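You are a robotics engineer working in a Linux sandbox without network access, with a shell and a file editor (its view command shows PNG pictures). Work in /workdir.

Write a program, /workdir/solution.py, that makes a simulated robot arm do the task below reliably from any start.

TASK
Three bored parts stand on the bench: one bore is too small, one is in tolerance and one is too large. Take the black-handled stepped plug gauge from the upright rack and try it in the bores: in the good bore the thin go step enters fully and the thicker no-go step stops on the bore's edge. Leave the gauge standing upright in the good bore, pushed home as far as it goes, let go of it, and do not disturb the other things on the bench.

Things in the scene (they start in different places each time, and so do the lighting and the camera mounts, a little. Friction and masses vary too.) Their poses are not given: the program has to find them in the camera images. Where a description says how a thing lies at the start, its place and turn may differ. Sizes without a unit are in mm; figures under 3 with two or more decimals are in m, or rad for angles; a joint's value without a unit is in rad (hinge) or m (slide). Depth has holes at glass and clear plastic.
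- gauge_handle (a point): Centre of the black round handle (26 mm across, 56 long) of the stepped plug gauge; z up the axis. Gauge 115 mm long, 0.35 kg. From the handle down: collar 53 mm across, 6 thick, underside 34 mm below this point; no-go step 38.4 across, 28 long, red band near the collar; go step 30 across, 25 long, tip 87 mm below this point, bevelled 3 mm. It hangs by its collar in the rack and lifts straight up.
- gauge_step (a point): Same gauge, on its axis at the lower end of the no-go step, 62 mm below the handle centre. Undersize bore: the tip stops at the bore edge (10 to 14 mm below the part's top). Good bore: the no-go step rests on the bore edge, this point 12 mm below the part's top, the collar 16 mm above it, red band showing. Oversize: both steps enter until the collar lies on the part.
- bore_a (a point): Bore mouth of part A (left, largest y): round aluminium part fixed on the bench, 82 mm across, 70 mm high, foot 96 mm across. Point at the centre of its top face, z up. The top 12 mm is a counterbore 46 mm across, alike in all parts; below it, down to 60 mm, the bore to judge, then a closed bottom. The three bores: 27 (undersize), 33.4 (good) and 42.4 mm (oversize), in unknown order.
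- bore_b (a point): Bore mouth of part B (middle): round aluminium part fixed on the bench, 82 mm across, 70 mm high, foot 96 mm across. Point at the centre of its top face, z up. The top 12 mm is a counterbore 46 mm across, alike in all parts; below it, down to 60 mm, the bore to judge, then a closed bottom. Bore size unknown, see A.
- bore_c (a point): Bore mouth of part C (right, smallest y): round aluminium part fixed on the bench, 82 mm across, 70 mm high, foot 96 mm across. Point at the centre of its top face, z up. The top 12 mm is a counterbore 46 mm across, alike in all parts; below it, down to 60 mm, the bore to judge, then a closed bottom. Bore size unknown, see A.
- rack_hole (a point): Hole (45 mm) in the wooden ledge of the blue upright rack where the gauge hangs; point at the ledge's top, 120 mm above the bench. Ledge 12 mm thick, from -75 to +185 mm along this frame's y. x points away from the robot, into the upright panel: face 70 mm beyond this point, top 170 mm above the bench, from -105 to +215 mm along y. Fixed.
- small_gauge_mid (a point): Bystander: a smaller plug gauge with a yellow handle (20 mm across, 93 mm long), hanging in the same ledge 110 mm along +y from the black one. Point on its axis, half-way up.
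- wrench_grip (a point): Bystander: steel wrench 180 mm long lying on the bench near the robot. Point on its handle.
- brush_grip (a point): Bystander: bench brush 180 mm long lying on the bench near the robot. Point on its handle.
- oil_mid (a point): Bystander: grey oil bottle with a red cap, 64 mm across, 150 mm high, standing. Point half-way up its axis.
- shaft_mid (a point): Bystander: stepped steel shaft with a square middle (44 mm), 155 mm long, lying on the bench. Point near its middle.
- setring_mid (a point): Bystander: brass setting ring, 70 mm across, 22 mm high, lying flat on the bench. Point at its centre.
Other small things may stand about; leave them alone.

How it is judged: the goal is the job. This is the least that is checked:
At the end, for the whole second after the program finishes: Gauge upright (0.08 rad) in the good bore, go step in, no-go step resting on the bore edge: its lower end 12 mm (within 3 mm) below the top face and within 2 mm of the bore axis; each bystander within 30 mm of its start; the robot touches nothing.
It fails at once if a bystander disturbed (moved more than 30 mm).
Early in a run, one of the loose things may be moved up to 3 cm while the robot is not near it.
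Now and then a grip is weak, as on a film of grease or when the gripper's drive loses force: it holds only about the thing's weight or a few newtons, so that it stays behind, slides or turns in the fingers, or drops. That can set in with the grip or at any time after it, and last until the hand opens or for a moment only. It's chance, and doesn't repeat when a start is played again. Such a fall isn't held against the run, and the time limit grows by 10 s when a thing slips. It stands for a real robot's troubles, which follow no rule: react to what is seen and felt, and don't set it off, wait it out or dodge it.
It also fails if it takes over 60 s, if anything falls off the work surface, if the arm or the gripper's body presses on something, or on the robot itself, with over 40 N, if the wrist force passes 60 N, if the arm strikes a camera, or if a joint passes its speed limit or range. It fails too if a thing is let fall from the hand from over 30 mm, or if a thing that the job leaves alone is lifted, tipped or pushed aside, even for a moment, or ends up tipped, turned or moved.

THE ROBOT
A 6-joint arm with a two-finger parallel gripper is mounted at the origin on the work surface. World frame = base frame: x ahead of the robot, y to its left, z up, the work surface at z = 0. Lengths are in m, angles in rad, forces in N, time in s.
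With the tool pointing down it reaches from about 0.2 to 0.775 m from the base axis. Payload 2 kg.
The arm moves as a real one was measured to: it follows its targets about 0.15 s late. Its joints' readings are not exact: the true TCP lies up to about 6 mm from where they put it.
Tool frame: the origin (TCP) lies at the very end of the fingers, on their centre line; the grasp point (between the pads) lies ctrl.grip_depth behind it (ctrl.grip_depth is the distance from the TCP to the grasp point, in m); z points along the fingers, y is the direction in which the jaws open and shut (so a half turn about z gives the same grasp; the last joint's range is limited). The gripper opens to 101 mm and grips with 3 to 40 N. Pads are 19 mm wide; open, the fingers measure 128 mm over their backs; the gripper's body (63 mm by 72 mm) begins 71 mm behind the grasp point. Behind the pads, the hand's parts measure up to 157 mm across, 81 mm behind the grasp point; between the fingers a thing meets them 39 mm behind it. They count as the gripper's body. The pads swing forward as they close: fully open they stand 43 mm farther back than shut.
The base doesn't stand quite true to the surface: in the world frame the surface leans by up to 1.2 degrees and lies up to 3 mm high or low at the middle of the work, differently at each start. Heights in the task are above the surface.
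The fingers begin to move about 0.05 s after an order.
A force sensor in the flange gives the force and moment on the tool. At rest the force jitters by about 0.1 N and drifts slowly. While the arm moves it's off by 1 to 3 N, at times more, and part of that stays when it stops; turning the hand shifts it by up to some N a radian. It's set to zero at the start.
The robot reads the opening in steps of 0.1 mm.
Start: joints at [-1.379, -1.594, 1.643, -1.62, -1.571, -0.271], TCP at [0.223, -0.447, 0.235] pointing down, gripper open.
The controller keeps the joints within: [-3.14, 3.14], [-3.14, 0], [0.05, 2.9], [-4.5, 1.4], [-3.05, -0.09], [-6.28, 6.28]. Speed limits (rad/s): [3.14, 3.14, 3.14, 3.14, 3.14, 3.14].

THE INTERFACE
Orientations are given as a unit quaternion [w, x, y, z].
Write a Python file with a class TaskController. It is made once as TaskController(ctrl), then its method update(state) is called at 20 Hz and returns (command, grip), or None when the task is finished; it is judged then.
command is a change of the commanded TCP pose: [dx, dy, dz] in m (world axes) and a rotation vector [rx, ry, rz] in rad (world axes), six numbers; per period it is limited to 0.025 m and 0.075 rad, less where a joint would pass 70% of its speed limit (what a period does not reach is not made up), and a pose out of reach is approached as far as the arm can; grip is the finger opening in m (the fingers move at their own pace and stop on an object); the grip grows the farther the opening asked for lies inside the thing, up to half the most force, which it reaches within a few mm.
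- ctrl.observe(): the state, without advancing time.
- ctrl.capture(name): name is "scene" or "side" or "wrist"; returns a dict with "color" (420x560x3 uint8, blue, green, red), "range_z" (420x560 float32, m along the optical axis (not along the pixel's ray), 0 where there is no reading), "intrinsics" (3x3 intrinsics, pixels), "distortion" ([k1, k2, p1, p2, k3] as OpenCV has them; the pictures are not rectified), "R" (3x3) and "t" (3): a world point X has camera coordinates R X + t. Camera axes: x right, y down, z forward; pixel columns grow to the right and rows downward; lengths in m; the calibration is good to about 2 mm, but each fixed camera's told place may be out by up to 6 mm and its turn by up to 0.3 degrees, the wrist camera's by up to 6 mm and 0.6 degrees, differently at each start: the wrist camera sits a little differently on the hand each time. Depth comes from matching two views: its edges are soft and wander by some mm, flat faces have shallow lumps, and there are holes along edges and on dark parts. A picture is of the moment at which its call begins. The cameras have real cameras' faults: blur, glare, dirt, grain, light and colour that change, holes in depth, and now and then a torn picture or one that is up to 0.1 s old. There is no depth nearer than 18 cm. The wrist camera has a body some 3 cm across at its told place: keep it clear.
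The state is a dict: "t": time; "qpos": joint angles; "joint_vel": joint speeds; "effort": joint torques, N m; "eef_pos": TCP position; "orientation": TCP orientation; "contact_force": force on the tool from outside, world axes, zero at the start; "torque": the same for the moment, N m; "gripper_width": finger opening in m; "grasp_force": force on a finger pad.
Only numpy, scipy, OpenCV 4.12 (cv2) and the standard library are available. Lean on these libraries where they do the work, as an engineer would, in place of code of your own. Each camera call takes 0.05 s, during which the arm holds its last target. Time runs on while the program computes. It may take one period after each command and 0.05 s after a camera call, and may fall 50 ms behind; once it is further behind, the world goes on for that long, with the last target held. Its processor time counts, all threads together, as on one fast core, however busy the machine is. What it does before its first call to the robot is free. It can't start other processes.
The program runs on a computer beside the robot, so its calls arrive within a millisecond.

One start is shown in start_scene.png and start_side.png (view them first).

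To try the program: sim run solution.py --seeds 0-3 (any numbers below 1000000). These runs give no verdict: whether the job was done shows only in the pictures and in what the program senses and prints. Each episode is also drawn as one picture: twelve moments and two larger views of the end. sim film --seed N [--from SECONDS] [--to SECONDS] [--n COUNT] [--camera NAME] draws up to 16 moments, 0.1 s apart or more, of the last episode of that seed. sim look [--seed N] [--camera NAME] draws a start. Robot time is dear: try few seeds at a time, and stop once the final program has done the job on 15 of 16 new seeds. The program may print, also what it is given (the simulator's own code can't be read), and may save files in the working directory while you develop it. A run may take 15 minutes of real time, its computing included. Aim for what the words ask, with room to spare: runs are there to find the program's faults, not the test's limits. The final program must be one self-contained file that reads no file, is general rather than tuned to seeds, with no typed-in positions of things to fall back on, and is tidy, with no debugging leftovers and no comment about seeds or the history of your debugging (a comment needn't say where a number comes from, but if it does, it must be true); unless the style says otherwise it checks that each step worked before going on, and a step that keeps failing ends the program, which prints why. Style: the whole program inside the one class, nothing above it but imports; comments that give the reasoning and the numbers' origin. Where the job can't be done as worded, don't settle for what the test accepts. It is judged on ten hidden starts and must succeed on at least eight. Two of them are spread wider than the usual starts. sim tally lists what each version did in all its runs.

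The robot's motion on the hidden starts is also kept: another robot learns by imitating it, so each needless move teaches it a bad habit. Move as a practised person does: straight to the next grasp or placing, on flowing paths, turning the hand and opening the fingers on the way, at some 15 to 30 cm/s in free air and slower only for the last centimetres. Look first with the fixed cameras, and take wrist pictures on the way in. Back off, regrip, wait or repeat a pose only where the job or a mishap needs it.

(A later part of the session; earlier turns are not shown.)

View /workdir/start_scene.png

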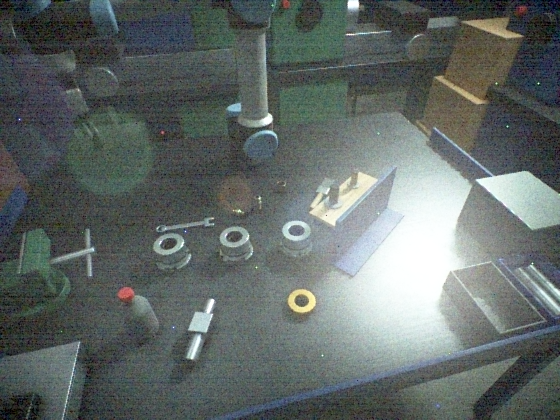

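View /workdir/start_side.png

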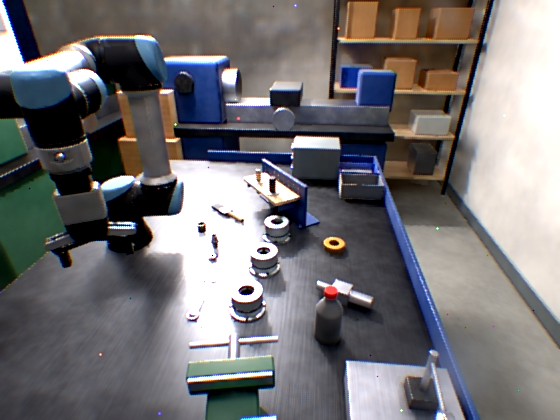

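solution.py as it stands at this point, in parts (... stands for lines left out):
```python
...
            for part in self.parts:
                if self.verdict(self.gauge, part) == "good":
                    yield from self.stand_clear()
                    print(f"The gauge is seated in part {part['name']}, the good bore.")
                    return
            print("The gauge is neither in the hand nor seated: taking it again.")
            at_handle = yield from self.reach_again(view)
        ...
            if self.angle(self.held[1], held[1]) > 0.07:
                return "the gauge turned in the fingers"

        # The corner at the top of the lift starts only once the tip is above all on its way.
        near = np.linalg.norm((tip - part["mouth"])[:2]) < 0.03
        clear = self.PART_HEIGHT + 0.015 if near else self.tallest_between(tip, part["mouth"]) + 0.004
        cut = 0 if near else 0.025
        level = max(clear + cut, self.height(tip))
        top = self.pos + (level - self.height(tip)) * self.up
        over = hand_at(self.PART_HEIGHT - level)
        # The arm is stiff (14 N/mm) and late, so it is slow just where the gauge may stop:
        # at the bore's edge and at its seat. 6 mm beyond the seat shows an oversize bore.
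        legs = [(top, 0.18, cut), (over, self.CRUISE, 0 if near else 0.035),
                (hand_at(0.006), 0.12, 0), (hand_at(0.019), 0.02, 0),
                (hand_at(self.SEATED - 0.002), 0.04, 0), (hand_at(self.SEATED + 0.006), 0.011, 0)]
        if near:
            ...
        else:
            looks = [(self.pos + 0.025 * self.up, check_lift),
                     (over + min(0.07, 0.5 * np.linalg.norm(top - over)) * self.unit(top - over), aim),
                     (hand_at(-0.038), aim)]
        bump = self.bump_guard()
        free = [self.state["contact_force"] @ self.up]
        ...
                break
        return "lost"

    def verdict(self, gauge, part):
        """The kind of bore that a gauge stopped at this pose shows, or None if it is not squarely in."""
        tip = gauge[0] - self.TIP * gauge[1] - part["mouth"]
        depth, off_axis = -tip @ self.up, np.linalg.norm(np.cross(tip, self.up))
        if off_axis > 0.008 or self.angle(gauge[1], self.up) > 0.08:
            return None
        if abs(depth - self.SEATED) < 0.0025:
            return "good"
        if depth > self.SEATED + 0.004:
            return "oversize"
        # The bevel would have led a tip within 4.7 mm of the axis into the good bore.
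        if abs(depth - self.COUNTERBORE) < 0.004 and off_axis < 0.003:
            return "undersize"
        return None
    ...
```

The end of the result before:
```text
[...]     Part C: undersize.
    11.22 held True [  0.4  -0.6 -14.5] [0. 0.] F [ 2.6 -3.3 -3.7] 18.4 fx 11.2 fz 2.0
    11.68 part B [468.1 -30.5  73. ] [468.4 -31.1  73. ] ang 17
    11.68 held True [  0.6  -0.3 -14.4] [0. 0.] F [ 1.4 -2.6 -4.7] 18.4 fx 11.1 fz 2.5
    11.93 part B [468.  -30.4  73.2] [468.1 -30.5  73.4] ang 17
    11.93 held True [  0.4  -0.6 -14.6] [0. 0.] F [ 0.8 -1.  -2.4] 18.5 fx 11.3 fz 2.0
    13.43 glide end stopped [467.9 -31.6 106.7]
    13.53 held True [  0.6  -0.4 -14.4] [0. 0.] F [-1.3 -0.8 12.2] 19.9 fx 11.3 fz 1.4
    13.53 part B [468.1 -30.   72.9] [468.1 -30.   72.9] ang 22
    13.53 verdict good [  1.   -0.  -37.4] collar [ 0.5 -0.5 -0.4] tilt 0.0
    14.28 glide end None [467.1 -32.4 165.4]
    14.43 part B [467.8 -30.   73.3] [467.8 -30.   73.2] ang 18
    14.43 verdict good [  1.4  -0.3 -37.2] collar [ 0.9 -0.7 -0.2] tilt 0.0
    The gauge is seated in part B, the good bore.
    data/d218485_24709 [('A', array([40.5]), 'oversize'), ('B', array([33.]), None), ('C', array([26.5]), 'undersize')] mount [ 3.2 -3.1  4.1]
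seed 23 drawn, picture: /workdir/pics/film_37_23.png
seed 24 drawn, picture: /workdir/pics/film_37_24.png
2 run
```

```bash
cd /workdir; python3 - <<'E'
s=open('solution.py').read()
def rep(a,b):
    global s
    assert a in s,a
    s=s.replace(a,b)
i=s.index("        # The corner at the top of the lift");j=s.index("        top = self.pos + (level")
s=s[:i]+'''        near = np.linalg.norm((tip - part["mouth"])[:2]) < 0.03
        if near:
            # A second try at the same bore only backs out of it.
            level = self.PART_HEIGHT + 0.015
        else:
            # The 25 mm corner at the top of the lift starts once the tip is 4 mm above all on its way.
            # 65 mm over the part leave a straight descent for the last picture.
            level = max(self.tallest_between(tip, part["mouth"]) + 0.029, self.PART_HEIGHT + 0.065)
        level = max(level, self.height(tip))
'''+s[j:]
rep("(top, 0.18, cut)","(top, 0.18, 0 if near else 0.025)")
rep("(hand_at(-0.038), aim)]","(hand_at(-min(0.038, level - self.PART_HEIGHT - 0.037)), aim)]")
rep('''        # The bevel would have led a tip within 4.7 mm of the axis into the good bore.
        if abs(depth - self.COUNTERBORE) < 0.004''','''        # The bevel sinks 1.5 mm into the small bore; from 4.7 mm aside it would still lead into the good one.
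        if abs(depth - self.COUNTERBORE - 0.0015) < 0.004''')
rep('''        tip = gauge[0] - self.TIP * gauge[1] - part["mouth"]
        depth, off_axis = -tip @ self.up, np.linalg.norm(np.cross(tip, self.up))
''','''        depth, off_axis = self.tip_in_bore(gauge, part)
''')
rep('''    def verdict(''','''    def tip_in_bore(self, gauge, part):
        """The tip's depth below the part's top face, and its distance from the bore's axis."""
        tip = gauge[0] - self.TIP * gauge[1] - part["mouth"]
        return -tip @ self.up, np.linalg.norm(np.cross(tip, self.up))

    def verdict(''')
rep('''                    print(f"The gauge is seated in part {part['name']}, the good bore.")
''','''                    depth, off_axis = self.tip_in_bore(self.gauge, part)
                    print(f"The gauge is seated in part {part['name']}, the good bore: "
                          f"tip {1e3 * depth:.1f} mm deep, {1e3 * off_axis:.1f} mm off the axis.")
''')
open('solution.py','w').write(s)
E
sed -n 1,560p solution.py
```

```bash
cd /workdir; sed -n 560,1100p solution.py; awk 'length>120{print FILENAME": "FNR": "length}' solution.py
```

```text
import itertools

import cv2
import numpy as np
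from scipy.optimize import least_squares
from scipy.spatial import cKDTree
from scipy.spatial.transform import Rotation, Slerp


class TaskController:
    """Takes the plug gauge from its rack and leaves it seated in the good bore.

    1. The fixed cameras give the bench plane, the three parts and the rack.
    2. On the way to the gauge the wrist camera sizes the bores, so that the likeliest
       one is tried first. The verdict is the gauge's: how deep it goes in.
    3. The held gauge and the bore are measured in the same wrist picture. That cancels
       the errors of the camera mount and the joint readings (6 mm each), which are far
       more than the go step's 1.7 mm of radial play.

    Only depth is used: unlike colour it is hardly touched by glare or dim light.
    The job is a generator that yields once per control period. A gauge's pose is the
    pair (handle centre, unit axis from the tip towards the handle). Units: m, rad, N, s.
    """

    # Shapes, from the task's description. Outlines are (radius, height) polylines about
    # the gauge's handle centre and the centre of a part's top face.
    GAUGE = 1e-3 * np.array([(0, 28), (13, 28), (13, -28), (26.5, -28), (26.5, -34), (19.2, -34),
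                             (19.2, -62), (15, -62), (15, -84), (12, -87), (0, -87)])
    PART = 1e-3 * np.array([(21.2, -12), (23, -12), (23, 0), (41, 0), (41, -50)])
    TIP = 0.087                      # handle centre to tip
    PART_HEIGHT = 0.070
    COUNTERBORE = 0.012              # depth of the edge of the bore to judge
    SEATED = COUNTERBORE + 0.025     # depth of the tip with the whole go step in
    HANGING = 0.120 + 0.034          # height of the handle centre in the rack
    BORES = {"undersize": 0.027, "good": 0.0334, "oversize": 0.0424}

    # Motion.
    PERIOD = 0.05
    LAG = 0.17            # the arm trails its target by this much (measured)
    CRUISE = 0.28
    ACCEL = 0.8
    TURN_RATE = 1.3       # the controller allows 1.5
    TRAVEL_HEIGHT = 0.235  # empty hand: 53 mm over the handle, the tallest thing on its way
    OPEN = 0.058          # 16 mm each side of the handle, well short of the small gauge
    NARROW = 0.040        # 7 mm each side: for letting go, and for gripping what was seen from close by
    SHUT = 0.015          # far enough inside the handle for the full 20 N
    OFF_CENTRE = 0.008    # a lying gauge is gripped this much nearer the handle's end, for leverage
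    TOUCH = 6.0           # twice the force sensor's error in motion
    BUMP = 18.0

    # Height maps: 4 mm cells over everything the arm can reach ahead of it.
    CELL = 0.004
    MAP_ORIGIN = np.array([0.1, -0.64])
    MAP_SHAPE = (180, 320)

    def __init__(self, ctrl):
        self.ctrl = ctrl
        self.job = self.run()
        self.state = None
        self.pos = self.rot = None    # the TCP pose wanted
        self.sent = None              # the TCP pose commanded so far
        self.grip = self.OPEN
        self.goal = None              # where the move under way should end, by the latest picture
        self.rays = {}
        self.gauge = None             # pose in the world, while it is not held
        self.held = None              # pose in the tool frame, while it is
        self.parts = []
        self.skin = self.skin_spots(self.GAUGE, 0.003)

    def update(self, state):
        self.state = state
        if self.sent is None:
            self.pos, self.rot = self.sent = self.tool_pose(state)
        try:
            next(self.job)
        except StopIteration:
            return None
        except RuntimeError as reason:
            print(f"Stopped: {reason}.")
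            return None
        # Stay inside the controller's limits, so that the sum of the commands is known.
        step = self.clip(self.pos - self.sent[0], 0.0245)
        turn = self.clip((self.rot * self.sent[1].inv()).as_rotvec(), 0.073)
        self.sent = self.sent[0] + step, Rotation.from_rotvec(turn) * self.sent[1]
        return np.r_[step, turn], self.grip

    # ------------------------------------------------------------------ the job

    def run(self):
        yield from self.survey()
        yield from self.reach_for_gauge()
        at_handle = True
        for _ in range(8):
            if self.held is None and at_handle:
                yield from self.take_gauge()
            if self.held is not None:
                part = self.likeliest_part()
                outcome = yield from self.try_bore(part)
                if outcome == "good":
                    yield from self.let_go(part)
                elif outcome != "lost":
                    print(f"Part {part['name']}: {outcome}.")
                    if outcome in self.BORES:
                        part["felt"] = outcome
                    continue
            # Let go of or lost, the gauge now rests by itself: where, decides what is left to do.
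            view = yield from self.locate_gauge()
            for part in self.parts:
                if self.verdict(self.gauge, part) == "good":
                    yield from self.stand_clear()
                    depth, off_axis = self.tip_in_bore(self.gauge, part)
                    print(f"The gauge is seated in part {part['name']}, the good bore: "
                          f"tip {1e3 * depth:.1f} mm deep, {1e3 * off_axis:.1f} mm off the axis.")
                    return
            print("The gauge is neither in the hand nor seated: taking it again.")
            at_handle = yield from self.reach_again(view)
        raise RuntimeError("the gauge is not seated after eight tries")

    def survey(self):
        """Finds the bench, the parts and the rack with the fixed cameras."""
        for _ in range(4):
            self.start_pictures = {name: self.ctrl.capture(name) for name in ("scene", "side")}
            clouds = [self.cloud(name, picture) for name, picture in self.start_pictures.items()]
            # Each camera's heights count from the bench as it sees it, which hides its own tilt.
            planes = [self.fit_bench(cloud) for cloud in clouds]
            self.bench = np.mean(planes, axis=0)
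            self.up = self.normal(self.bench)
            self.heights = np.max([self.height_map(*view) for view in zip(clouds, planes)], axis=0)
            spots, rack = self.find_parts(), self.find_rack()
            if spots and rack and self.calibrate_wrist():
                break
            yield
        else:
            raise RuntimeError("the cameras do not show three parts, the rack and the fingers")
        self.parts = [{"name": name, "mouth": self.above(spot, self.PART_HEIGHT), "sizes": [], "felt": None}
                      for name, spot in zip("ABC", sorted(spots, key=lambda spot: -spot[1]))]
        self.rack_yaw = rack[1]
        self.gauge = self.above(rack[0], self.HANGING), self.up

    def reach_for_gauge(self):
        """One sweep over the parts, sizing their bores, and down around the handle."""
        # Jaws along the ledge keep the fingers off the panel; the camera passes well over it.
        rot = self.hand_rotation(self.up, self.heading(self.rack_yaw))
        grasp = self.grasp_position(rot)
        over = self.above(grasp, self.TRAVEL_HEIGHT)
        bend, views = self.plan_sweep(over, rot)
        looks = [(view, lambda part=part: self.look_at_bore(part)) for part, view in views]
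        looks += [(point, lambda: self.aim_at_gauge(rot))
                  for point in (over + 0.07 * self.unit(bend - over), grasp + 0.064 * self.up)]
        legs = [(bend, self.CRUISE, 1.0), (over, self.CRUISE, 0.04), (grasp, 0.13, 0)]
        if (yield from self.glide(legs, rot, (self.pos, over), looks, self.bump_guard())):
            raise RuntimeError("the hand met something on its way to the gauge")

    def plan_sweep(self, over, rot):
        """The least bent path from which the camera sees into the bores, and where on it to look.

        Returns the control point of the curve and a list of (part, TCP position).
        """
        u = np.linspace(0, 1, 40)[:, None]
        turns = Slerp([0, 1], Rotation.concatenate([self.rot, rot]))(self.ease(u[:, 0]))
        outward = self.unit(np.cross(over - self.pos, self.up))
        plans = []
        for along, out in itertools.product((0.2, 0.35, 0.5), np.arange(0, 0.5, 0.025)):
            bend = self.pos + along * (over - self.pos) + out * outward
            path = self.bezier(self.pos, bend, over, u)
            views, faults = [], []
            for part in self.parts:
                sight = turns.inv().apply(part["mouth"] - path) - self.mount[1]
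                slant = np.degrees(np.arctan2(np.hypot(sight[:, 0], sight[:, 1]), sight[:, 2]))
                column, row, depth = self.intrinsics @ self.mount[0].T @ sight.T
                # The mouth (25 pixels in radius) must lie well inside the picture, above the finger tips at row 220.
                outside = np.maximum(abs(column / depth - 280) - 215, 0) + np.maximum(abs(row / depth - 120) - 70, 0)
                # Beyond some 28 degrees the counterbore's wall hides too much of the bore.
                fault = np.maximum(slant - 28, 0) + outside / 2
                best = (fault + 0.05 * slant).argmin()
                if fault[best] < 8:
                    views.append((part, path[best]))
                faults.append(min(fault[best], 30))
            # Two sizes tell the third, so the worst view is worth only a little detour.
            length = np.linalg.norm(np.diff(path, axis=0), axis=1).sum()
            plans.append((length + np.sort(faults) @ (0.01, 0.01, 0.001), bend, views))
        return min(plans, key=lambda plan: plan[0])[1:]

    def take_gauge(self):
        """Shuts the fingers on the handle. Sets self.held if they found it."""
        centre, axis = self.gauge
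        if not (yield from self.shut_fingers()):
            return
        pos, rot = self.tool_pose(self.state)
        self.held = rot.inv().apply(centre - pos), rot.inv().apply(axis)
        if self.is_lying():
            yield from self.stand_gauge_up()

    def shut_fingers(self):
        """Shuts the fingers until they stop; tells whether that was on the handle."""
        self.grip = self.SHUT
        yield     # the fingers start a period late
        for _ in range(24):
            before = self.state["gripper_width"]
            yield
            width = self.state["gripper_width"]
            if width < 0.030 and before - width < 0.0004:
                return self.has_handle()
        return False

    def is_lying(self):
        """Whether the gauge leans too far for the hand to come along its axis."""
        return self.angle(self.gauge[1], self.up) > 0.6

    def has_handle(self):
        """The handle is 26 mm across; with it gone the fingers run on to SHUT."""
        return self.state["gripper_width"] > 0.021

    def stand_gauge_up(self):
        """Draws a lying gauge back the way the hand came, letting it swing down between lightly shut pads."""
        # 5 N a pad still bears the 3.4 N weight, but not the weight's moment about the pads.
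        self.grip = self.state["gripper_width"] + 0.0004
        for _ in range(12):
            yield
            yield
            excess = self.state["grasp_force"] - 5.0
            if abs(excess) < 0.8:
                break
            self.grip += 6e-5 * excess
        # The tip is 95 mm from the pads, so after 110 mm the gauge hangs free.
        yield from self.glide([(self.pos + self.rot.apply([0, 0, -0.11]), 0.12, 0)], guard=self.bump_guard())
        yield from self.settle()
        # The pads' friction stops the swing 0.15 to 0.45 rad short (measured); leaning the hand makes that up.
        axis = Rotation.from_rotvec([0, 0.3, 0]).apply([0, 0, -1])
        self.held = np.array([0, 0, -self.ctrl.grip_depth]) - self.OFF_CENTRE * axis, axis
        if (yield from self.shut_fingers()):
            for _ in range(3):
                if self.see_held(self.wrist_view()):
                    return
                yield
            raise RuntimeError("the gauge is in the fingers, but the camera cannot tell how")
        self.held = None

    def likeliest_part(self):
        """The good part in the order of bores that best suits what was seen and felt."""
        def misfit(order):
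            return sum((part["felt"] not in (None, kind)) + sum((size - self.BORES[kind]) ** 2 for size in part["sizes"])
                       for part, kind in zip(self.parts, order))

        order = min(itertools.permutations(self.BORES), key=misfit)
        part = self.parts[order.index("good")]
        if part["felt"]:
            raise RuntimeError("no bore takes the go step and stops the no-go step")
        return part

    def try_bore(self, part):
        """Lifts the gauge, carries it over and feeds it into the bore until it stops.

        Returns the kind of bore, "lost", or what else cut the try short.
        """
        centre, axis = self.held_in_world()
        tip = centre - self.TIP * axis
        # A gauge that has turned in the fingers is set upright by leaning the hand.
        rot = self.rot
        if self.angle(axis, self.up) > 0.035:
            rot = self.rotation_between(axis, self.up) * rot
            # Leaning outwards costs reach: spin about the gauge until there is enough.
            spins = [Rotation.from_rotvec(0.5 * n * self.up) * rot for n in (0, 1, -1, 2, -2, 3, -3)]
            rot = next((spin for spin in spins if self.in_reach(self.above(part["mouth"], 0.22), spin)), rot)
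        if self.angle(rot.apply([0, 0, -1]), self.up) > 0.75:
            raise RuntimeError("the gauge sits too crooked in the fingers")
        held = self.held

        def hand_at(depth):
            """TCP position that puts the tip on the bore's axis, this far below its mouth."""
            return part["mouth"] - depth * self.up - rot.apply(self.held[0] - self.TIP * self.held[1])

        def check_lift():
            if self.see_held(self.wrist_view(), held[1]) and np.linalg.norm(self.held[0] - held[0]) > 0.008:
                return "the gauge slipped in the fingers"

        def aim():
            # This near the bore a gauge that has only slid is best put in without delay.
            view = self.wrist_view()
            self.see_part(part, view)
            self.see_held(view, held[1])
            self.goal = hand_at(self.SEATED + 0.006)
            if self.angle(self.held[1], held[1]) > 0.07:
                return "the gauge turned in the fingers"

        near = np.linalg.norm((tip - part["mouth"])[:2]) < 0.03
        if near:
            # A second try at the same bore only backs out of it.
            level = self.PART_HEIGHT + 0.015
        else:
            # The 25 mm corner at the top of the lift starts once the tip is 4 mm above all on its way.
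            # 65 mm over the part leave a straight descent for the last picture.
            level = max(self.tallest_between(tip, part["mouth"]) + 0.029, self.PART_HEIGHT + 0.065)
        level = max(level, self.height(tip))
        top = self.pos + (level - self.height(tip)) * self.up
        over = hand_at(self.PART_HEIGHT - level)
        # The arm is stiff (14 N/mm) and late, so it is slow just where the gauge may stop:
        # at the bore's edge and at its seat. 6 mm beyond the seat shows an oversize bore.
        legs = [(top, 0.18, 0 if near else 0.025), (over, self.CRUISE, 0 if near else 0.035),
                (hand_at(0.006), 0.12, 0), (hand_at(0.019), 0.02, 0),
                (hand_at(self.SEATED - 0.002), 0.04, 0), (hand_at(self.SEATED + 0.006), 0.011, 0)]
        if near:
            looks = [(over, aim)]
        else:
            looks = [(self.pos + 0.025 * self.up, check_lift),
                     (over + min(0.07, 0.5 * np.linalg.norm(top - over)) * self.unit(top - over), aim),
                     (hand_at(-min(0.038, level - self.PART_HEIGHT - 0.037)), aim)]
        bump = self.bump_guard()
        free = [self.state["contact_force"] @ self.up]

        def guard():
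            if not self.has_handle():
                return "lost"
            # A sound grip reads 18 N or more. A fading one is renewed while the gauge can still be put back.
            if self.state["grasp_force"] < 12 and self.is_over_rest() and not near:
                return "the grip is weak"
            push = self.state["contact_force"] @ self.up
            gap = self.state["eef_pos"] - hand_at(0)
            entering = gap @ self.up < 0.008 and np.linalg.norm(gap[:2]) < 0.02 and self.pos[2] < self.state["eef_pos"][2]
            if not entering:
                free.append(push)
            elif push - np.median(free[-9:]) > self.TOUCH:
                return "stopped"
            return bump()

        outcome = yield from self.glide(legs, rot, (top, over), looks, guard)
        if outcome in (None, "stopped"):
            # Take back the lead the target has over the arm, which would go on building force.
            self.pos = self.pos + max((self.state["eef_pos"] - self.pos) @ self.up, 0) * self.up
            outcome = yield from self.judge(part)
        elif outcome != "lost":
            yield from self.settle()
            if not self.see_held(self.wrist_view(), held[1]) and not self.has_handle():
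                outcome = "lost"
            elif self.is_over_rest():
                yield from self.set_back()
                outcome = "lost"
        if outcome == "lost":
            self.held = None
        return outcome

    def is_over_rest(self):
        """Whether the gauge has not yet left the line on which it was lifted."""
        return np.linalg.norm(np.cross(self.held_in_world()[0] - self.gauge[0], self.up)) < 0.004

    def set_back(self):
        """Lowers a badly held gauge to where it was taken from, for a new grip."""
        drop = (self.held_in_world()[0] - self.gauge[0]) @ self.up
        if drop > 0.003:
            yield from self.glide([(self.pos - (drop - 0.002) * self.up, 0.08, 0)], guard=self.bump_guard())
            yield from self.settle()

    def judge(self, part):
        """Reads the stopped gauge against the part's top face."""
        for _ in range(3):
            yield
            view = self.wrist_view()
            if self.see_held(view, self.held[1]):
                self.see_part(part, view)
                self.gauge = self.held_in_world(view)
                return self.verdict(self.gauge, part) or "the gauge caught on the way in"
            if not self.has_handle():
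                break
        return "lost"

    def tip_in_bore(self, gauge, part):
        """The tip's depth below the part's top face, and its distance from the bore's axis."""
        tip = gauge[0] - self.TIP * gauge[1] - part["mouth"]
        return -tip @ self.up, np.linalg.norm(np.cross(tip, self.up))

    def verdict(self, gauge, part):
        """The kind of bore that a gauge stopped at this pose shows, or None if it is not squarely in."""
        depth, off_axis = self.tip_in_bore(gauge, part)
        if off_axis > 0.008 or self.angle(gauge[1], self.up) > 0.08:
            return None
        if abs(depth - self.SEATED) < 0.0025:
            return "good"
        if depth > self.SEATED + 0.004:
            return "oversize"
        # The bevel sinks 1.5 mm into the small bore; from 4.7 mm aside it would still lead into the good one.
        if abs(depth - self.COUNTERBORE - 0.0015) < 0.004 and off_axis < 0.003:
            return "undersize"
        return None

    def let_go(self, part):
        """Opens the fingers and lifts them past the handle."""
        # A gauge found near the end of its 1.7 mm of play is first eased to the middle.
        off_axis = self.gauge[0] - 0.045 * self.gauge[1] - part["mouth"]
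        off_axis -= (off_axis @ self.up) * self.up
        if np.linalg.norm(off_axis) > 0.0013:
            yield from self.glide([(self.pos - self.clip(off_axis, 0.002), 0.02, 0)])
            yield from itertools.repeat(None, round(self.LAG / self.PERIOD))
        yield from self.open_fingers(0.031)
        self.held = None
        yield from self.stand_clear()

    def open_fingers(self, enough):
        self.grip = self.NARROW
        for _ in range(30):
            yield
            if self.state["gripper_width"] > enough:
                return
        raise RuntimeError("the fingers do not open")

    def stand_clear(self):
        """Backs the open hand off until the finger tips are 15 mm past the handle's end."""
        back = self.rot.apply([0, 0, -1])
        rise = (self.gauge[0] - self.pos) @ back + 0.028 + 0.015
        if rise > 0.005:
            yield from self.glide([(self.pos + rise * back, 0.16, 0)])
            yield from self.settle()

    # ------------------------------------------------------------------ getting a lost gauge back

    def locate_gauge(self):
        """Sets self.gauge: where it last rested if it is still there, else wherever it fell.

        Returns the wrist view that showed it.
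        """
        if self.grip < self.NARROW:
            yield from self.open_fingers(self.NARROW - 0.002)
            yield from self.settle()
        for _ in range(2):
            view = self.wrist_view()
            # It stayed behind, or it fell into the bore under the hand.
            part = min(self.parts, key=lambda part: np.linalg.norm(part["mouth"] - view["pos"]))
            sunk = [(part["mouth"] + (self.TIP - depth) * self.up, self.up) for depth in (0.013, self.SEATED, 0.053)]
            pose = self.fit_gauge(view, [self.gauge] + sunk)
            if pose and self.angle(pose[1], self.up) < 0.1:
                self.gauge = self.squared(pose, self.up)
                self.see_part(part, view)
                return view
            yield
        return (yield from self.search_bench())

    def search_bench(self):
        """Finds a fallen gauge: the fixed cameras show what is new, the wrist camera checks it."""
        lost_at = self.pos
        if self.height(self.pos) < self.TRAVEL_HEIGHT - 0.02:
            yield from self.glide([(self.above(self.pos, self.TRAVEL_HEIGHT), 0.18, 0)], guard=self.bump_guard())
        rejected = []
        for _ in range(4):
            points = yield from self.new_thing_at_rest(lost_at, rejected)
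            spot = points.mean(axis=0)
            # 30 mm ahead of the fingers a thing is in the middle of the free part of the picture.
            rot = self.hand_rotation(self.up, self.rot.apply([1, 0, 0]))
            post = self.above(spot - rot.apply([0.03, 0, 0]), max(self.TRAVEL_HEIGHT, self.height(points).max() + 0.07))
            if not 0.2 < np.linalg.norm(post[:2]) < 0.775:
                raise RuntimeError("the gauge has fallen out of reach")
            yield from self.glide([(post, self.CRUISE, 0)], rot)
            yield from self.settle()
            view = self.wrist_view()
            seen = self.near(view["world"], spot, 0.1)
            # Keep what stands clear of the bench and, within the 15 mm the cameras may disagree, is new.
            height = self.height(seen)
            floor = np.median(np.r_[0, height[height < 0.012]])
            seen = seen[(cKDTree(points).query(seen)[0] < 0.015) & (height > floor + 0.008)]
            if len(seen) > 200:
                middle = seen.mean(axis=0) - 0.012 * self.up
                length = np.linalg.svd(seen - seen.mean(axis=0), full_matrices=False)[2][0]
                axes = [self.unit(sign * length + rise * self.up) for sign in (1, -1) for rise in (0, 0.5)] + [self.up]
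                fits = [self.fit_shape(seen, self.GAUGE, middle + shift * axis, axis, 250)
                        for axis in axes for shift in (0, 0.02, 0.04)]
                best = max(fits, key=lambda fit: len(fit[2]))
                pose = self.fit_gauge(view, [best[:2]])
                if pose:
                    self.gauge = self.squared(pose, self.up)
                    return view
            rejected.append(spot)
        raise RuntimeError("the gauge cannot be found")

    def new_thing_at_rest(self, lost_at, rejected):
        """Points of the thing nearest to lost_at that was not there at the start, once it lies still."""
        last = None
        for _ in range(40):
            points = np.vstack([self.new_points(name) for name in self.start_pictures])
            cells = self.cells(points)
            mask = np.zeros(self.MAP_SHAPE, np.uint8)
            mask[tuple(cells.T)] = 1
            count, labels = cv2.connectedComponents(cv2.dilate(mask, np.ones((3, 3), np.uint8)))
            things = [points[labels[tuple(cells.T)] == label] for label in range(1, count)]
            # In full view the gauge covers some 500 pixels in each camera.
            things = [thing for thing in things if len(thing) > 100
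                      and all(np.linalg.norm(thing.mean(axis=0) - spot) > 0.03 for spot in rejected[1:])]
            if things:
                thing = min(things, key=lambda thing: np.linalg.norm((thing.mean(axis=0) - lost_at)[:2]))
                if last is not None and np.linalg.norm(thing.mean(axis=0) - last) < 0.003:
                    return thing
                last = thing.mean(axis=0)
            for _ in range(3):
                yield
        raise RuntimeError("the gauge is nowhere to be seen at rest")

    def new_points(self, name):
        """What a fixed camera sees in front of its first picture, the arm apart."""
        picture = self.ctrl.capture(name)
        now, before = picture["range_z"], self.start_pictures[name]["range_z"]
        nearer = cv2.morphologyEx((before - now > 0.012).astype(np.uint8) * (now > 0), cv2.MORPH_OPEN, np.ones((3, 3)))
        points = self.cloud(name, dict(picture, range_z=now * nearer))
        height = self.height(points)
        return points[(height > 0.005) & (height < 0.19) & (np.hypot(*points[:, :2].T) > 0.2) & self.on_map(points)]

    def clear_grasp(self, view):
        """The hand's rotation for a new grip: turned about the gauge's axis as little as the things around allow."""
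        centre, axis = self.gauge
        if self.angle(axis, self.up) > 2.0:
            raise RuntimeError("the gauge has come to rest upside down")
        if self.is_lying():
            # From above, the tip pointing to the camera's side, where it stays in sight.
            plain, turns = self.hand_rotation(self.up, -axis), np.arange(-0.6, 0.61, 0.15)
        else:
            plain, turns = self.hand_rotation(axis, self.rot.apply([1, 0, 0])), np.arange(-1.5, 1.51, 0.3)
        others = self.near(self.off_fingers(view), centre, 0.16)[::3]
        others = others[self.outline_distance(others, self.GAUGE, centre, axis) > 0.008]

        def cost(turn):
            rot = Rotation.from_rotvec(turn * axis) * plain
            x, y, z = rot.inv().apply(others - self.grasp_position(rot)).T
            # The space that the fingers, their links and the body sweep coming in, with 3 mm to spare.
            out = abs(y) - self.NARROW / 2
            swept = ((z < 0.003) & (abs(x) < 0.013) & (abs(out - 0.007) < 0.010)
                     | (z < -0.027) & (abs(x) < 0.021) & (out < 0.034)
                     | (z < -0.083) & (abs(x) < 0.039) & (abs(y) < 0.06))
            too_far = not self.in_reach(self.entry(rot)[0], rot)
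            return too_far, swept.sum() + 25 * abs(turn)

        return Rotation.from_rotvec(min(turns, key=cost) * axis) * plain

    def entry(self, rot):
        """The way to a new grip: a point above all things, one 70 mm back along the fingers, and the grasp."""
        grasp = self.grasp_position(rot)
        lined_up = grasp + rot.apply([0, 0, -0.07])
        return self.above(lined_up, max(self.TRAVEL_HEIGHT - 0.02, self.height(lined_up))), lined_up, grasp

    def reach_again(self, view):
        """Brings the open fingers around the handle of a gauge that stands, leans or lies; tells whether they got there."""
        rot = self.clear_grasp(view)
        over, lined_up, grasp = self.entry(rot)
        if not self.in_reach(over, rot):
            raise RuntimeError("the gauge has fallen out of reach")
        legs, looks, turn = [(grasp, 0.08, 0)], [], None
        aside = np.linalg.norm(np.cross(self.pos - grasp, self.unit(lined_up - grasp)))
        if aside > 0.004 or (rot * self.rot.inv()).magnitude() > 0.1:
            legs = [(over, self.CRUISE, 0.02), (lined_up, 0.18, 0.015), (grasp, 0.06, 0)]
            looks, turn = [(lined_up, lambda: self.aim_at_gauge(rot))], (self.pos, over)
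            if self.height(self.pos) < self.height(over) - 0.02:
                lift = self.pos + self.rot.apply([0, 0, self.height(self.pos) - self.height(over)])
                legs, turn = [(lift, 0.18, 0.02)] + legs, (lift, over)
        if not (yield from self.glide(legs, rot, turn, looks, self.bump_guard())):
            return True
        yield from self.glide([(self.pos + lined_up - grasp, 0.15, 0)])
        return False

    def in_reach(self, pos, rot):
        """The wrist, 333 mm behind the TCP, is 0.86 m from the shoulder at the arm's stated reach."""
        return np.linalg.norm(pos + rot.apply([0, 0, -0.333]) - [0, 0, 0.16]) < 0.86

    # ------------------------------------------------------------------ motion

    def glide(self, legs, rot=None, turn=None, looks=(), guard=None):
```

```text
    def glide(self, legs, rot=None, turn=None, looks=(), guard=None):
        """Follows legs of (point, speed, corner cut) as one smooth move.

        The hand turns to rot between the two path points in turn. Each (point, function) in
        looks is called as the arm passes that point, and may move self.goal; the path is then
        eased over by as much. A look or the guard ends the move by returning a reason, which
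        is passed on.
        """
        path, times = self.time_path(legs)
        rot = self.rot if rot is None else rot
        turning = Slerp([0, 1], Rotation.concatenate([self.rot, rot]))

        def time_at(point):
            return times[np.linalg.norm(path - point, axis=1).argmin()]

        # Slow down the stretch on which the hand turns if the turn needs longer.
        begin, end = (time_at(point) for point in turn) if turn else (0, times[-1])
        span = max(end - begin, 1.5 * (rot * self.rot.inv()).magnitude() / self.TURN_RATE, 1e-3)
        times = times + (span - (end - begin)) * np.clip((times - begin) / max(end - begin, 1e-6), 0, 1)
        looks = sorted(((time_at(point) + self.LAG - self.PERIOD, look) for point, look in looks), key=lambda look: look[0])
        self.goal, shift, t, due = path[-1], np.zeros(3), 0.0, None
        while t < max(times[-1], begin + span) or due or np.linalg.norm(self.goal - path[-1] - shift) > 3e-4:
            reason = (guard and guard()) or (due and due())
            if reason:
                return reason
            # A picture holds the target for one period: half of it is made up before, half after.
            t += self.PERIOD * (1.5 if due else 1)
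            due = looks.pop(0)[1] if looks and not due and t >= looks[0][0] else None
            t += self.PERIOD * (0.5 if due else 0)
            shift += self.clip(0.5 * (self.goal - path[-1] - shift), 0.003)
            self.pos = shift + [np.interp(t, times, coordinate) for coordinate in path.T]
            self.rot = turning(self.ease((t - begin) / span))
            yield

    def time_path(self, legs):
        """Points along the legs with rounded corners, and the times to be there."""
        corners = [self.pos] + [leg[0] for leg in legs]
        cuts = [0] + [leg[2] for leg in legs[:-1]] + [0]
        points, caps = [self.pos], [legs[0][1]]
        u = np.linspace(0, 1, 41)[1:, None]
        ends = []
        for i, (a, b) in enumerate(zip(corners, corners[1:])):
            # Where two cuts overlap on a leg, the smaller keeps up to half of it.
            length, way = np.linalg.norm(b - a), self.unit(b - a)
            cut_a = min(cuts[i], max(length - cuts[i + 1], length / 2))
            ends.append((a + cut_a * way, b - min(cuts[i + 1], length - cut_a) * way))
        for i, (first, last) in enumerate(ends):
            pieces = [first + u * (last - first)]
            if i + 1 < len(ends):
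                pieces.append(self.bezier(last, corners[i + 1], ends[i + 1][0], u))
            points += list(np.vstack(pieces))
            caps += [legs[i][1]] * (len(points) - len(caps))
        along = np.r_[0, np.cumsum(np.linalg.norm(np.diff(points, axis=0), axis=1))]
        if along[-1] < 1e-4:
            return np.array([points[0], points[-1]]), np.array([0, self.PERIOD])
        s = np.linspace(0, along[-1], int(along[-1] / 0.001) + 3)
        path = np.column_stack([np.interp(s, along, coordinate) for coordinate in np.transpose(points)])
        cap = np.array(caps)[np.searchsorted(along, s).clip(0, len(caps) - 1)]
        # Speed squared: within the caps, the curves' sideways acceleration and ACCEL along the path.
        reach = min(6, (len(s) - 1) // 2)
        curve = np.linalg.norm(path[2 * reach:] - 2 * path[reach:-reach] + path[:-2 * reach], axis=1) / (reach * s[1]) ** 2
        square = np.minimum(cap ** 2, 1.5 * self.ACCEL / (np.pad(curve, reach) + 1e-6))
        square[[0, -1]] = 0
        gain = 2 * self.ACCEL * s
        square = np.minimum(np.minimum.accumulate(square - gain) + gain,
                            np.minimum.accumulate((square + gain)[::-1])[::-1] - gain)
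        speed = np.sqrt(square.clip(0))
        return path, np.r_[0, np.cumsum(2 * s[1] / (speed[1:] + speed[:-1]))]

    def settle(self):
        """Lets the arm catch up with its target."""
        for _ in range(8):
            if np.linalg.norm(self.state["eef_pos"] - self.pos) < 0.002:
                return
            yield

    def bump_guard(self):
        """A guard that ends a move when the wrist force has grown by BUMP, and takes back the target's lead."""
        start = self.state["contact_force"]

        def guard():
            force = self.state["contact_force"]
            if min(np.linalg.norm(force - start), np.linalg.norm(force)) > self.BUMP:
                self.pos = self.state["eef_pos"].copy()
                return "the hand or the gauge bumped into something"
        return guard

    def grasp_position(self, rot):
        """TCP position for the middle of the handle, or nearer its end if the gauge has to pivot."""
        centre, axis = self.gauge
        along = self.OFF_CENTRE if self.is_lying() else 0
        pos = centre + along * axis + rot.apply([0, 0, self.ctrl.grip_depth])
        return pos + max(0.006 - self.height(pos), 0) * self.up

    def tallest_between(self, a, b):
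        """Height of the tallest thing near the line from a to b, the gauge's old place apart."""
        spots = self.MAP_ORIGIN + (np.indices(self.MAP_SHAPE).transpose(1, 2, 0) + 0.5) * self.CELL
        line = (b - a)[:2]
        along = np.clip((spots - a[:2]) @ line / (line @ line), 0, 1)
        # 42 mm: the collar's radius and 15 for the map's error. The median drops stray depth readings.
        near = np.linalg.norm(spots - a[:2] - along[..., None] * line, axis=2) < 0.042
        heights = cv2.medianBlur(self.heights, 3)
        in_rack = np.linalg.norm(spots - self.rack_hole, axis=2) < 0.04
        return max(np.where(in_rack, 0.120, heights)[near].max(), self.PART_HEIGHT)

    # ------------------------------------------------------------------ fixed cameras

    def cloud(self, name, picture, frame=None):
        """The picture's depth readings as points, in the world or in a given (R, t) frame."""
        if name not in self.rays:
            pixels = np.indices(picture["range_z"].shape)[::-1].reshape(2, -1).T.astype(np.float32)
            rays = cv2.undistortPoints(pixels[:, None], picture["intrinsics"], np.asarray(picture["distortion"], float))
            self.rays[name] = cv2.convertPointsToHomogeneous(rays)[:, 0]
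        depth = picture["range_z"].ravel()
        R, t = frame or (picture["R"].T, -picture["R"].T @ picture["t"])
        seen = np.flatnonzero(depth)
        return (self.rays[name][seen] * depth[seen, None]) @ R.T.astype(np.float32) + t.astype(np.float32)

    def fit_bench(self, points):
        """The plane z = a x + b y + c of the bench, or None if too little of it is seen."""
        points = points[::23].astype(float)
        points = points[(points[:, 0] > 0.15) & (np.hypot(*points[:, :2].T) < 0.8) & (abs(points[:, 2]) < 0.03)]
        terms = np.c_[points[:, :2], np.ones(len(points))]
        keep = np.ones(len(points), bool)
        for tolerance in (0.012, 0.006, 0.004, 0.003, 0.003):
            plane = np.linalg.lstsq(terms[keep], points[keep, 2], rcond=None)[0]
            keep = abs(terms @ plane - points[:, 2]) < tolerance
        return plane if keep.sum() > 300 else None

    def height_map(self, points, plane):
        """The greatest height seen in each cell (-1: none), leaving out the arm above 0.21 m."""
        height = self.height(points, plane).astype(np.float32)
        keep = self.on_map(points) & (height > -0.02) & (height < 0.21)
        heights = np.full(self.MAP_SHAPE, -1, np.float32)
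        np.maximum.at(heights, tuple(self.cells(points[keep]).T), height[keep])
        return heights

    def band(self, low, high):
        return ((self.heights > low) & (self.heights < high)).astype(np.float32)

    def share(self, cells, shape):
        """For each place on the map, the share of a shape around it that the cells fill."""
        return cv2.filter2D(cells, -1, shape.astype(np.float32) / shape.sum(), borderType=cv2.BORDER_CONSTANT)

    def find_parts(self):
        """Three rings 70 mm high with nothing as high just around them, or None."""
        radius = np.hypot(*np.mgrid[-18:19, -18:19] * self.CELL)
        top = self.band(0.058, 0.082)
        score = (self.share(top, (radius > 0.022) & (radius < 0.040))
                 - 1.5 * self.share(top, (radius > 0.052) & (radius < 0.068)))
        spots = []
        for _ in range(3):
            _, best, _, (column, row) = cv2.minMaxLoc(score)
            if best < 0.5:     # parts score about 0.9, the rest of the bench up to 0.4
                return None
            spots.append(self.MAP_ORIGIN + (np.array([row, column]) + 0.5) * self.CELL)
            cv2.circle(score, (column, row), 20, -1, -1)
        return spots

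    def find_rack(self):
        """Place of the gauge's hole and yaw of the rack, from its ledge, panel and two handles, or None."""
        low = self.band(-0.02, 0.09)
        ledge, tall = self.band(0.108, 0.135) - low, self.band(0.150, 0.195) - low
        grid = np.mgrid[-58:59, -58:59] * self.CELL

        def match(yaw):
            x, y = np.tensordot([[np.cos(yaw), np.sin(yaw)], [-np.sin(yaw), np.cos(yaw)]], grid, 1)
            score = (self.share(ledge, (x > -0.035) & (x < 0.06) & (y > -0.075) & (y < 0.185))
                     + self.share(tall, (x > 0.068) & (x < 0.082) & (y > -0.105) & (y < 0.215))
                     + 0.5 * self.share(tall, (np.hypot(x, y) < 0.013) | (np.hypot(x, y - 0.11) < 0.010)))
            _, best, _, (column, row) = cv2.minMaxLoc(score)
            return best, yaw, row, column

        yaw = max(map(match, np.radians(np.arange(-60, 101, 10))))[1]
        best, yaw, row, column = max(map(match, yaw + np.radians(np.arange(-6, 7, 2))))
        self.rack_hole = self.MAP_ORIGIN + (np.array([row, column]) + 0.5) * self.CELL
        return (self.rack_hole, yaw) if best > 1.0 else None     # the rack scores about 1.7

    # ------------------------------------------------------------------ wrist camera

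    def calibrate_wrist(self):
        """Finds the camera's place on the hand, correcting it by how it sees the bench and the open fingers."""
        state = self.ctrl.observe()
        picture = self.ctrl.capture("wrist")
        pos, rot = self.tool_pose(state)
        R = rot.inv().as_matrix() @ picture["R"].T
        t = rot.inv().apply(-picture["R"].T @ picture["t"] - pos)
        self.told_mount = self.mount = R, t
        self.intrinsics = picture["intrinsics"]
        # From the start pose the camera sees a wide stretch of bench, which shows its tilt.
        bench = self.fit_bench(self.cloud("wrist", picture))
        if bench is None or self.angle(self.normal(bench), self.up) > 0.025:
            return False
        R = (rot.inv() * self.rotation_between(self.normal(bench), self.up) * rot).as_matrix() @ R
        # The fingers are too near for depth and show as a hole in it. Laid on the plane of their
        # tips (43 mm back when fully open), it should end 9.5 mm ahead and have the jaws' gap.
        hand = cv2.medianBlur((picture["range_z"] < 0.2).astype(np.uint8), 7)
        _, labels, stats, _ = cv2.connectedComponentsWithStats(hand)
        hand = labels == 1 + stats[1:, cv2.CC_STAT_AREA].argmax()
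        rays = self.cloud("wrist", dict(picture, range_z=hand.astype(np.float32)), (R, np.zeros(3)))
        x, y, _ = (t + rays * (-0.043 - t[2]) / rays[:, 2:]).T
        corners = []
        for side in (1, -1):
            finger = abs(side * y - 0.056) < 0.02
            if finger.sum() < 200:
                return False
            front = np.sort(x[finger])[-30]
            strips = [side * y[finger & (abs(front - back - x) < 0.001)] for back in np.arange(0.003, 0.016, 0.002)]
            corners.append((front, side * np.median([strip.min(initial=1) for strip in strips]), -0.043))
        left, right = np.array(corners)
        scale = state["gripper_width"] / (left[1] - right[1])
        place = np.array([0.0095, 0, -0.043]) - scale * ((left + right) / 2 - t)
        self.mount = R, place
        return np.linalg.norm(place - t) < 0.014 and abs(left[0] - right[0]) < 0.006

    def wrist_view(self):
        """A wrist picture as points in the tool frame and the world, with the hand's pose and velocity."""
        picture = self.ctrl.capture("wrist")
        R = picture["R"].T @ self.told_mount[0].T
        pos = -picture["R"].T @ picture["t"] - R @ self.told_mount[1]
        tool = self.cloud("wrist", picture, self.mount)
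        world = tool @ R.T.astype(np.float32) + pos.astype(np.float32)
        return {"depth": picture["range_z"], "tool": tool, "world": world, "pos": pos, "rot": Rotation.from_matrix(R),
                "camera": pos + R @ self.mount[1], "velocity": (self.sent[0] - pos) / self.LAG}

    def off_fingers(self, view):
        """The view's world points without those on the fingers (19 mm wide) and at their soft edges."""
        x, y, z = view["tool"].T
        return view["world"][(z > 0.025) | (x > 0.013) | (abs(y) < self.state["gripper_width"] / 2 - 0.004)]

    def outline_distance(self, points, outline, origin, axis):
        """Distance of each point from a solid of revolution."""
        offset = points - origin
        height = offset @ axis
        radius = np.sqrt(np.maximum(np.einsum("ij,ij->i", offset, offset) - height ** 2, 0))
        dr, dh = np.diff(outline, axis=0).T[..., None]
        r, h = radius - outline[:-1, :1], height - outline[:-1, 1:]
        along = np.clip((r * dr + h * dh) / (dr ** 2 + dh ** 2), 0, 1)
        return np.sqrt(((r - along * dr) ** 2 + (h - along * dh) ** 2).min(axis=0))

    def fit_shape(self, points, outline, origin, axis, sample, may_lean=True):
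        """Fits a solid of revolution to a sample of the points; returns origin, axis and the points on it."""
        some = points[::max(len(points) // sample, 1)].astype(float)
        across = np.linalg.svd(axis[None])[2][1:]

        def pose(p):
            # Scaled so that a unit of each parameter moves the surface by about 1 mm.
            return origin + 1e-3 * p[:3], self.unit(axis + 0.02 * p[3:] @ across) if may_lean else axis

        p = np.zeros(5 if may_lean else 3)
        for scale in (2.5, 0.6):     # mm: first to draw the shape in, then the depth's own noise
            p = least_squares(lambda p: 1e3 * self.outline_distance(some, outline, *pose(p)), p,
                              loss="cauchy", f_scale=scale, max_nfev=15, ftol=1e-4, xtol=1e-3).x
        return *pose(p), points[self.outline_distance(points, outline, *pose(p)) < 0.0012]

    def sight_test(self, view, poses, tolerance):
        """For each gauge pose, the area (in skin spots) that the depth picture meets and that it sees through."""
        R, t = view["rot"].as_matrix() @ self.mount[0], view["camera"]
        frames = np.array([R.T @ self.rotation_between(np.eye(3)[2], axis).as_matrix() for _, axis in poses])
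        spots = frames @ self.skin[0].T + np.array([R.T @ (centre - t) for centre, _ in poses])[..., None]
        facing = np.clip(-((frames @ self.skin[1].T) * spots).sum(axis=1) / np.linalg.norm(spots, axis=1), 0, 1)
        # The lens's distortion, about a pixel where the gauge is looked at, does not matter here.
        column, row = np.rint(self.intrinsics[:2] @ (spots / spots[:, 2:])).astype(int).transpose(1, 0, 2)
        depth = np.pad(view["depth"], 1)
        pixels = (row + 1).clip(0, depth.shape[0] - 1), (column + 1).clip(0, depth.shape[1] - 1)
        # Edges wander, so a spot is seen through only if the pixels around it are too.
        nearest = cv2.erode(depth, np.ones((7, 7), np.uint8))
        return ((facing * np.exp(-((depth[pixels] - spots[:, 2]) / tolerance) ** 2)).sum(axis=1),
                (facing * (nearest[pixels] - spots[:, 2] > 2 * tolerance)).sum(axis=1))

    def fit_gauge(self, view, guesses):
        """Pose of the gauge in a wrist view, or None. The first guess is the expected pose, and is favoured."""
        met, missed = self.sight_test(view, guesses, 0.005)
        met[0] *= 1.5
        for index in np.argsort(0.5 * missed - met)[:3]:
            centre, axis = guesses[index]
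            points = self.near(self.off_fingers(view), centre - 0.03 * axis, 0.075)
            for reach in (0.005, 0.0025):
                close = points[self.outline_distance(points, self.GAUGE, centre, axis) < reach]
                if self.angle(axis, view["camera"] - centre) < 0.7:
                    # From above the collar hides the steps: what lies below its face is the ledge or a part.
                    close = close[(close - centre) @ axis > -0.032]
                if reach < 0.005:
                    # Depth rounds off the corners, which would bend the axis.
                    height = (close - centre) @ axis
                    radius = np.linalg.norm(np.cross(close - centre, axis), axis=1)
                    close = close[cKDTree(self.GAUGE[1:-1]).query(np.c_[radius, height])[0] > 0.003]
                if len(close) < 150:
                    break
                centre, axis, on = self.fit_shape(close, self.GAUGE, centre, axis, 600)
            else:
                (met,), (missed,) = self.sight_test(view, [(centre, axis)], 0.002)
                if met > 25 and missed < 0.1 * met and len(on) > 0.8 * len(close):
                    return centre, axis
        return None

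    def steady(self, old, new, view):
        """A measured place, trusted less along the hand's motion: the picture may be 0.1 s old."""
        smear = 0.1 * view["velocity"]
        return new + smear * (smear @ (old - new)) / (smear @ smear + 0.002 ** 2)

    def aim_at_gauge(self, rot):
        """Corrects the grasp under way from a wrist picture."""
        view = self.wrist_view()
        centre, axis = self.gauge
        guesses = [(centre + offset, axis) for offset in itertools.product((0, -0.008, 0.008), repeat=3)]
        pose = self.fit_gauge(view, guesses)
        if pose:
            self.gauge = self.steady(centre, pose[0], view), axis
            self.goal = self.grasp_position(rot)

    def see_held(self, view, gripped_axis=None):
        """Measures the gauge in the hand, wherever it may have slid or turned; tells whether it was seen."""
        centre, axis = self.held
        pads = np.array([0, 0, -self.ctrl.grip_depth])
        guesses = []
        for slide, lean in itertools.product(0.004 * np.r_[0:10, -3:0], (0, -0.15, 0.15, -0.3, 0.3)):
            turn = Rotation.from_rotvec([0, lean, 0])
            guesses.append((view["pos"] + view["rot"].apply(pads + turn.apply(centre - slide * axis - pads)),
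                            (view["rot"] * turn).apply(axis)))
        pose = self.fit_gauge(view, guesses)
        if pose is None:
            return False
        to_tool = view["rot"].inv()
        self.held = to_tool.apply(pose[0] - view["pos"]), to_tool.apply(pose[1])
        if gripped_axis is not None:
            self.held = self.squared(self.held, gripped_axis)
        return True

    def squared(self, pose, expected_axis):
        """The measured pose with the expected axis, unless the gauge has plainly turned from that.

        A picture gives the collar's centre to 0.3 mm, but the axis only to a degree or so.
        """
        centre, axis = pose
        if self.angle(axis, expected_axis) > 0.045:
            return pose
        return centre + 0.028 * (expected_axis - axis), expected_axis

    def held_in_world(self, view=None):
        pos, rot = (view["pos"], view["rot"]) if view else (self.pos, self.rot)
        return pos + rot.apply(self.held[0]), rot.apply(self.held[1])

    def see_part(self, part, view):
        """Updates a part's place from a wrist view; returns its mouth in that view, or None."""
        points = self.near(view["world"], part["mouth"], 0.085)
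        height = (points - part["mouth"]) @ self.up
        # The top face is the most crowded level near where it is expected.
        counts, levels = np.histogram(height, np.arange(-0.014, 0.015, 0.002))
        if counts.max() < 300:
            return None
        height -= np.median(height[abs(height - levels[counts.argmax()] - 0.001) < 0.003])
        points, top = points[(height > -0.045) & (height < 0.004)], points[abs(height) < 0.002]
        # The place where most of the top face's points fall on the ring starts the fit.
        spots = part["mouth"][:2] + 0.004 * (np.indices((15, 15)).reshape(2, -1).T - 7)
        radius = np.linalg.norm(top[::len(top) // 300 + 1, None, :2] - spots, axis=2)
        spot = spots[(abs(radius - 0.032) < 0.009).sum(axis=0).argmax()]
        start = np.r_[spot, np.median(top[:, 2])]
        points = points[abs(np.linalg.norm(points[:, :2] - spot, axis=1) - 0.034) < 0.015]
        mouth, _, on = self.fit_shape(points, self.PART, start, self.up, 1200, may_lean=False)
        if len(on) < 0.6 * len(points):
            return None
        part["mouth"] = self.steady(part["mouth"], mouth, view)
        return mouth

    def look_at_bore(self, part):
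        """Sizes a bore by where the sight lines stop on the counterbore's floor and where they pass it."""
        view = self.wrist_view()
        mouth = self.see_part(part, view)
        if mouth is None:
            return
        up = self.up
        points = self.near(view["world"], mouth - 0.025 * up, 0.045) - mouth
        camera = view["camera"] - mouth
        depth = -points @ up
        on_floor = camera + (points - camera) * ((camera @ up + self.COUNTERBORE) / (camera @ up + depth))[:, None]
        radius = np.linalg.norm(np.cross(on_floor, up), axis=1)
        inside = (radius < 0.023) & (depth > self.COUNTERBORE - 0.003)
        if inside.sum() > 300:
            # The edge lies where as many sight lines fall inside it as went past the floor.
            passed = depth[inside] > self.COUNTERBORE + 0.004
            part["sizes"].append(2 * np.quantile(radius[inside], passed.mean()))

    # ------------------------------------------------------------------ geometry

    def height(self, points, plane=None):
        plane = self.bench if plane is None else plane
        return points[..., 2] - points[..., :2] @ plane[:2] - plane[2]

    def above(self, spot, height):
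        return np.r_[spot[:2], spot[:2] @ self.bench[:2] + self.bench[2] + height]

    def normal(self, plane):
        return self.unit(np.r_[-plane[:2], 1])

    def cells(self, points):
        return np.floor((points[:, :2] - self.MAP_ORIGIN) / self.CELL).astype(int)

    def on_map(self, points):
        cells = self.cells(points)
        return ((cells >= 0) & (cells < self.MAP_SHAPE)).all(axis=1)

    def hand_rotation(self, back, camera_side):
        """The hand pointing against back, its x axis (the camera's side) nearest to camera_side."""
        y = self.unit(np.cross(-back, camera_side))
        return Rotation.from_matrix(np.column_stack([np.cross(y, -back), y, -back]))

    @staticmethod
    def skin_spots(outline, spacing):
        """Evenly spread points on a solid of revolution, and their outward normals."""
        spots = []
        for a, b in zip(outline, outline[1:]):
            length = np.linalg.norm(b - a)
            count, (up, inward) = round(length / spacing), (b - a) / length
            for radius, height in a + (np.arange(count)[:, None] + 0.5) / count * (b - a):
                around = np.linspace(0, 2 * np.pi, round(2 * np.pi * radius / spacing), endpoint=False)
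                spots += [((radius * x, radius * y, height), (-inward * x, -inward * y, up))
                          for x, y in zip(np.cos(around), np.sin(around))]
        return np.array(spots).transpose(1, 0, 2)

    @staticmethod
    def near(points, centre, reach):
        offset = points - centre.astype(points.dtype)
        return points[np.einsum("ij,ij->i", offset, offset) < reach ** 2]

    @staticmethod
    def tool_pose(state):
        return np.array(state["eef_pos"]), Rotation.from_quat(state["orientation"], scalar_first=True)

    @staticmethod
    def rotation_between(a, b):
        return Rotation.align_vectors(b, a)[0]

    @staticmethod
    def heading(yaw):
        return np.array([np.cos(yaw), np.sin(yaw), 0])

    @staticmethod
    def angle(a, b):
        return np.arctan2(np.linalg.norm(np.cross(a, b)), a @ b)

    @staticmethod
    def unit(vector):
        return vector / max(np.linalg.norm(vector), 1e-9)

    @staticmethod
    def clip(vector, limit):
        return vector * limit / max(np.linalg.norm(vector), limit)

    @staticmethod
    def ease(u):
        u = np.clip(u, 0, 1)
        return u * u * (3 - 2 * u)

    @staticmethod
    def bezier(a, control, b, u):
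        return (1 - u) ** 2 * a + 2 * u * (1 - u) * control + u ** 2 * b
solution.py: 242: 121
solution.py: 319: 122
solution.py: 536: 124
solution.py: 579: 124
solution.py: 620: 123
```

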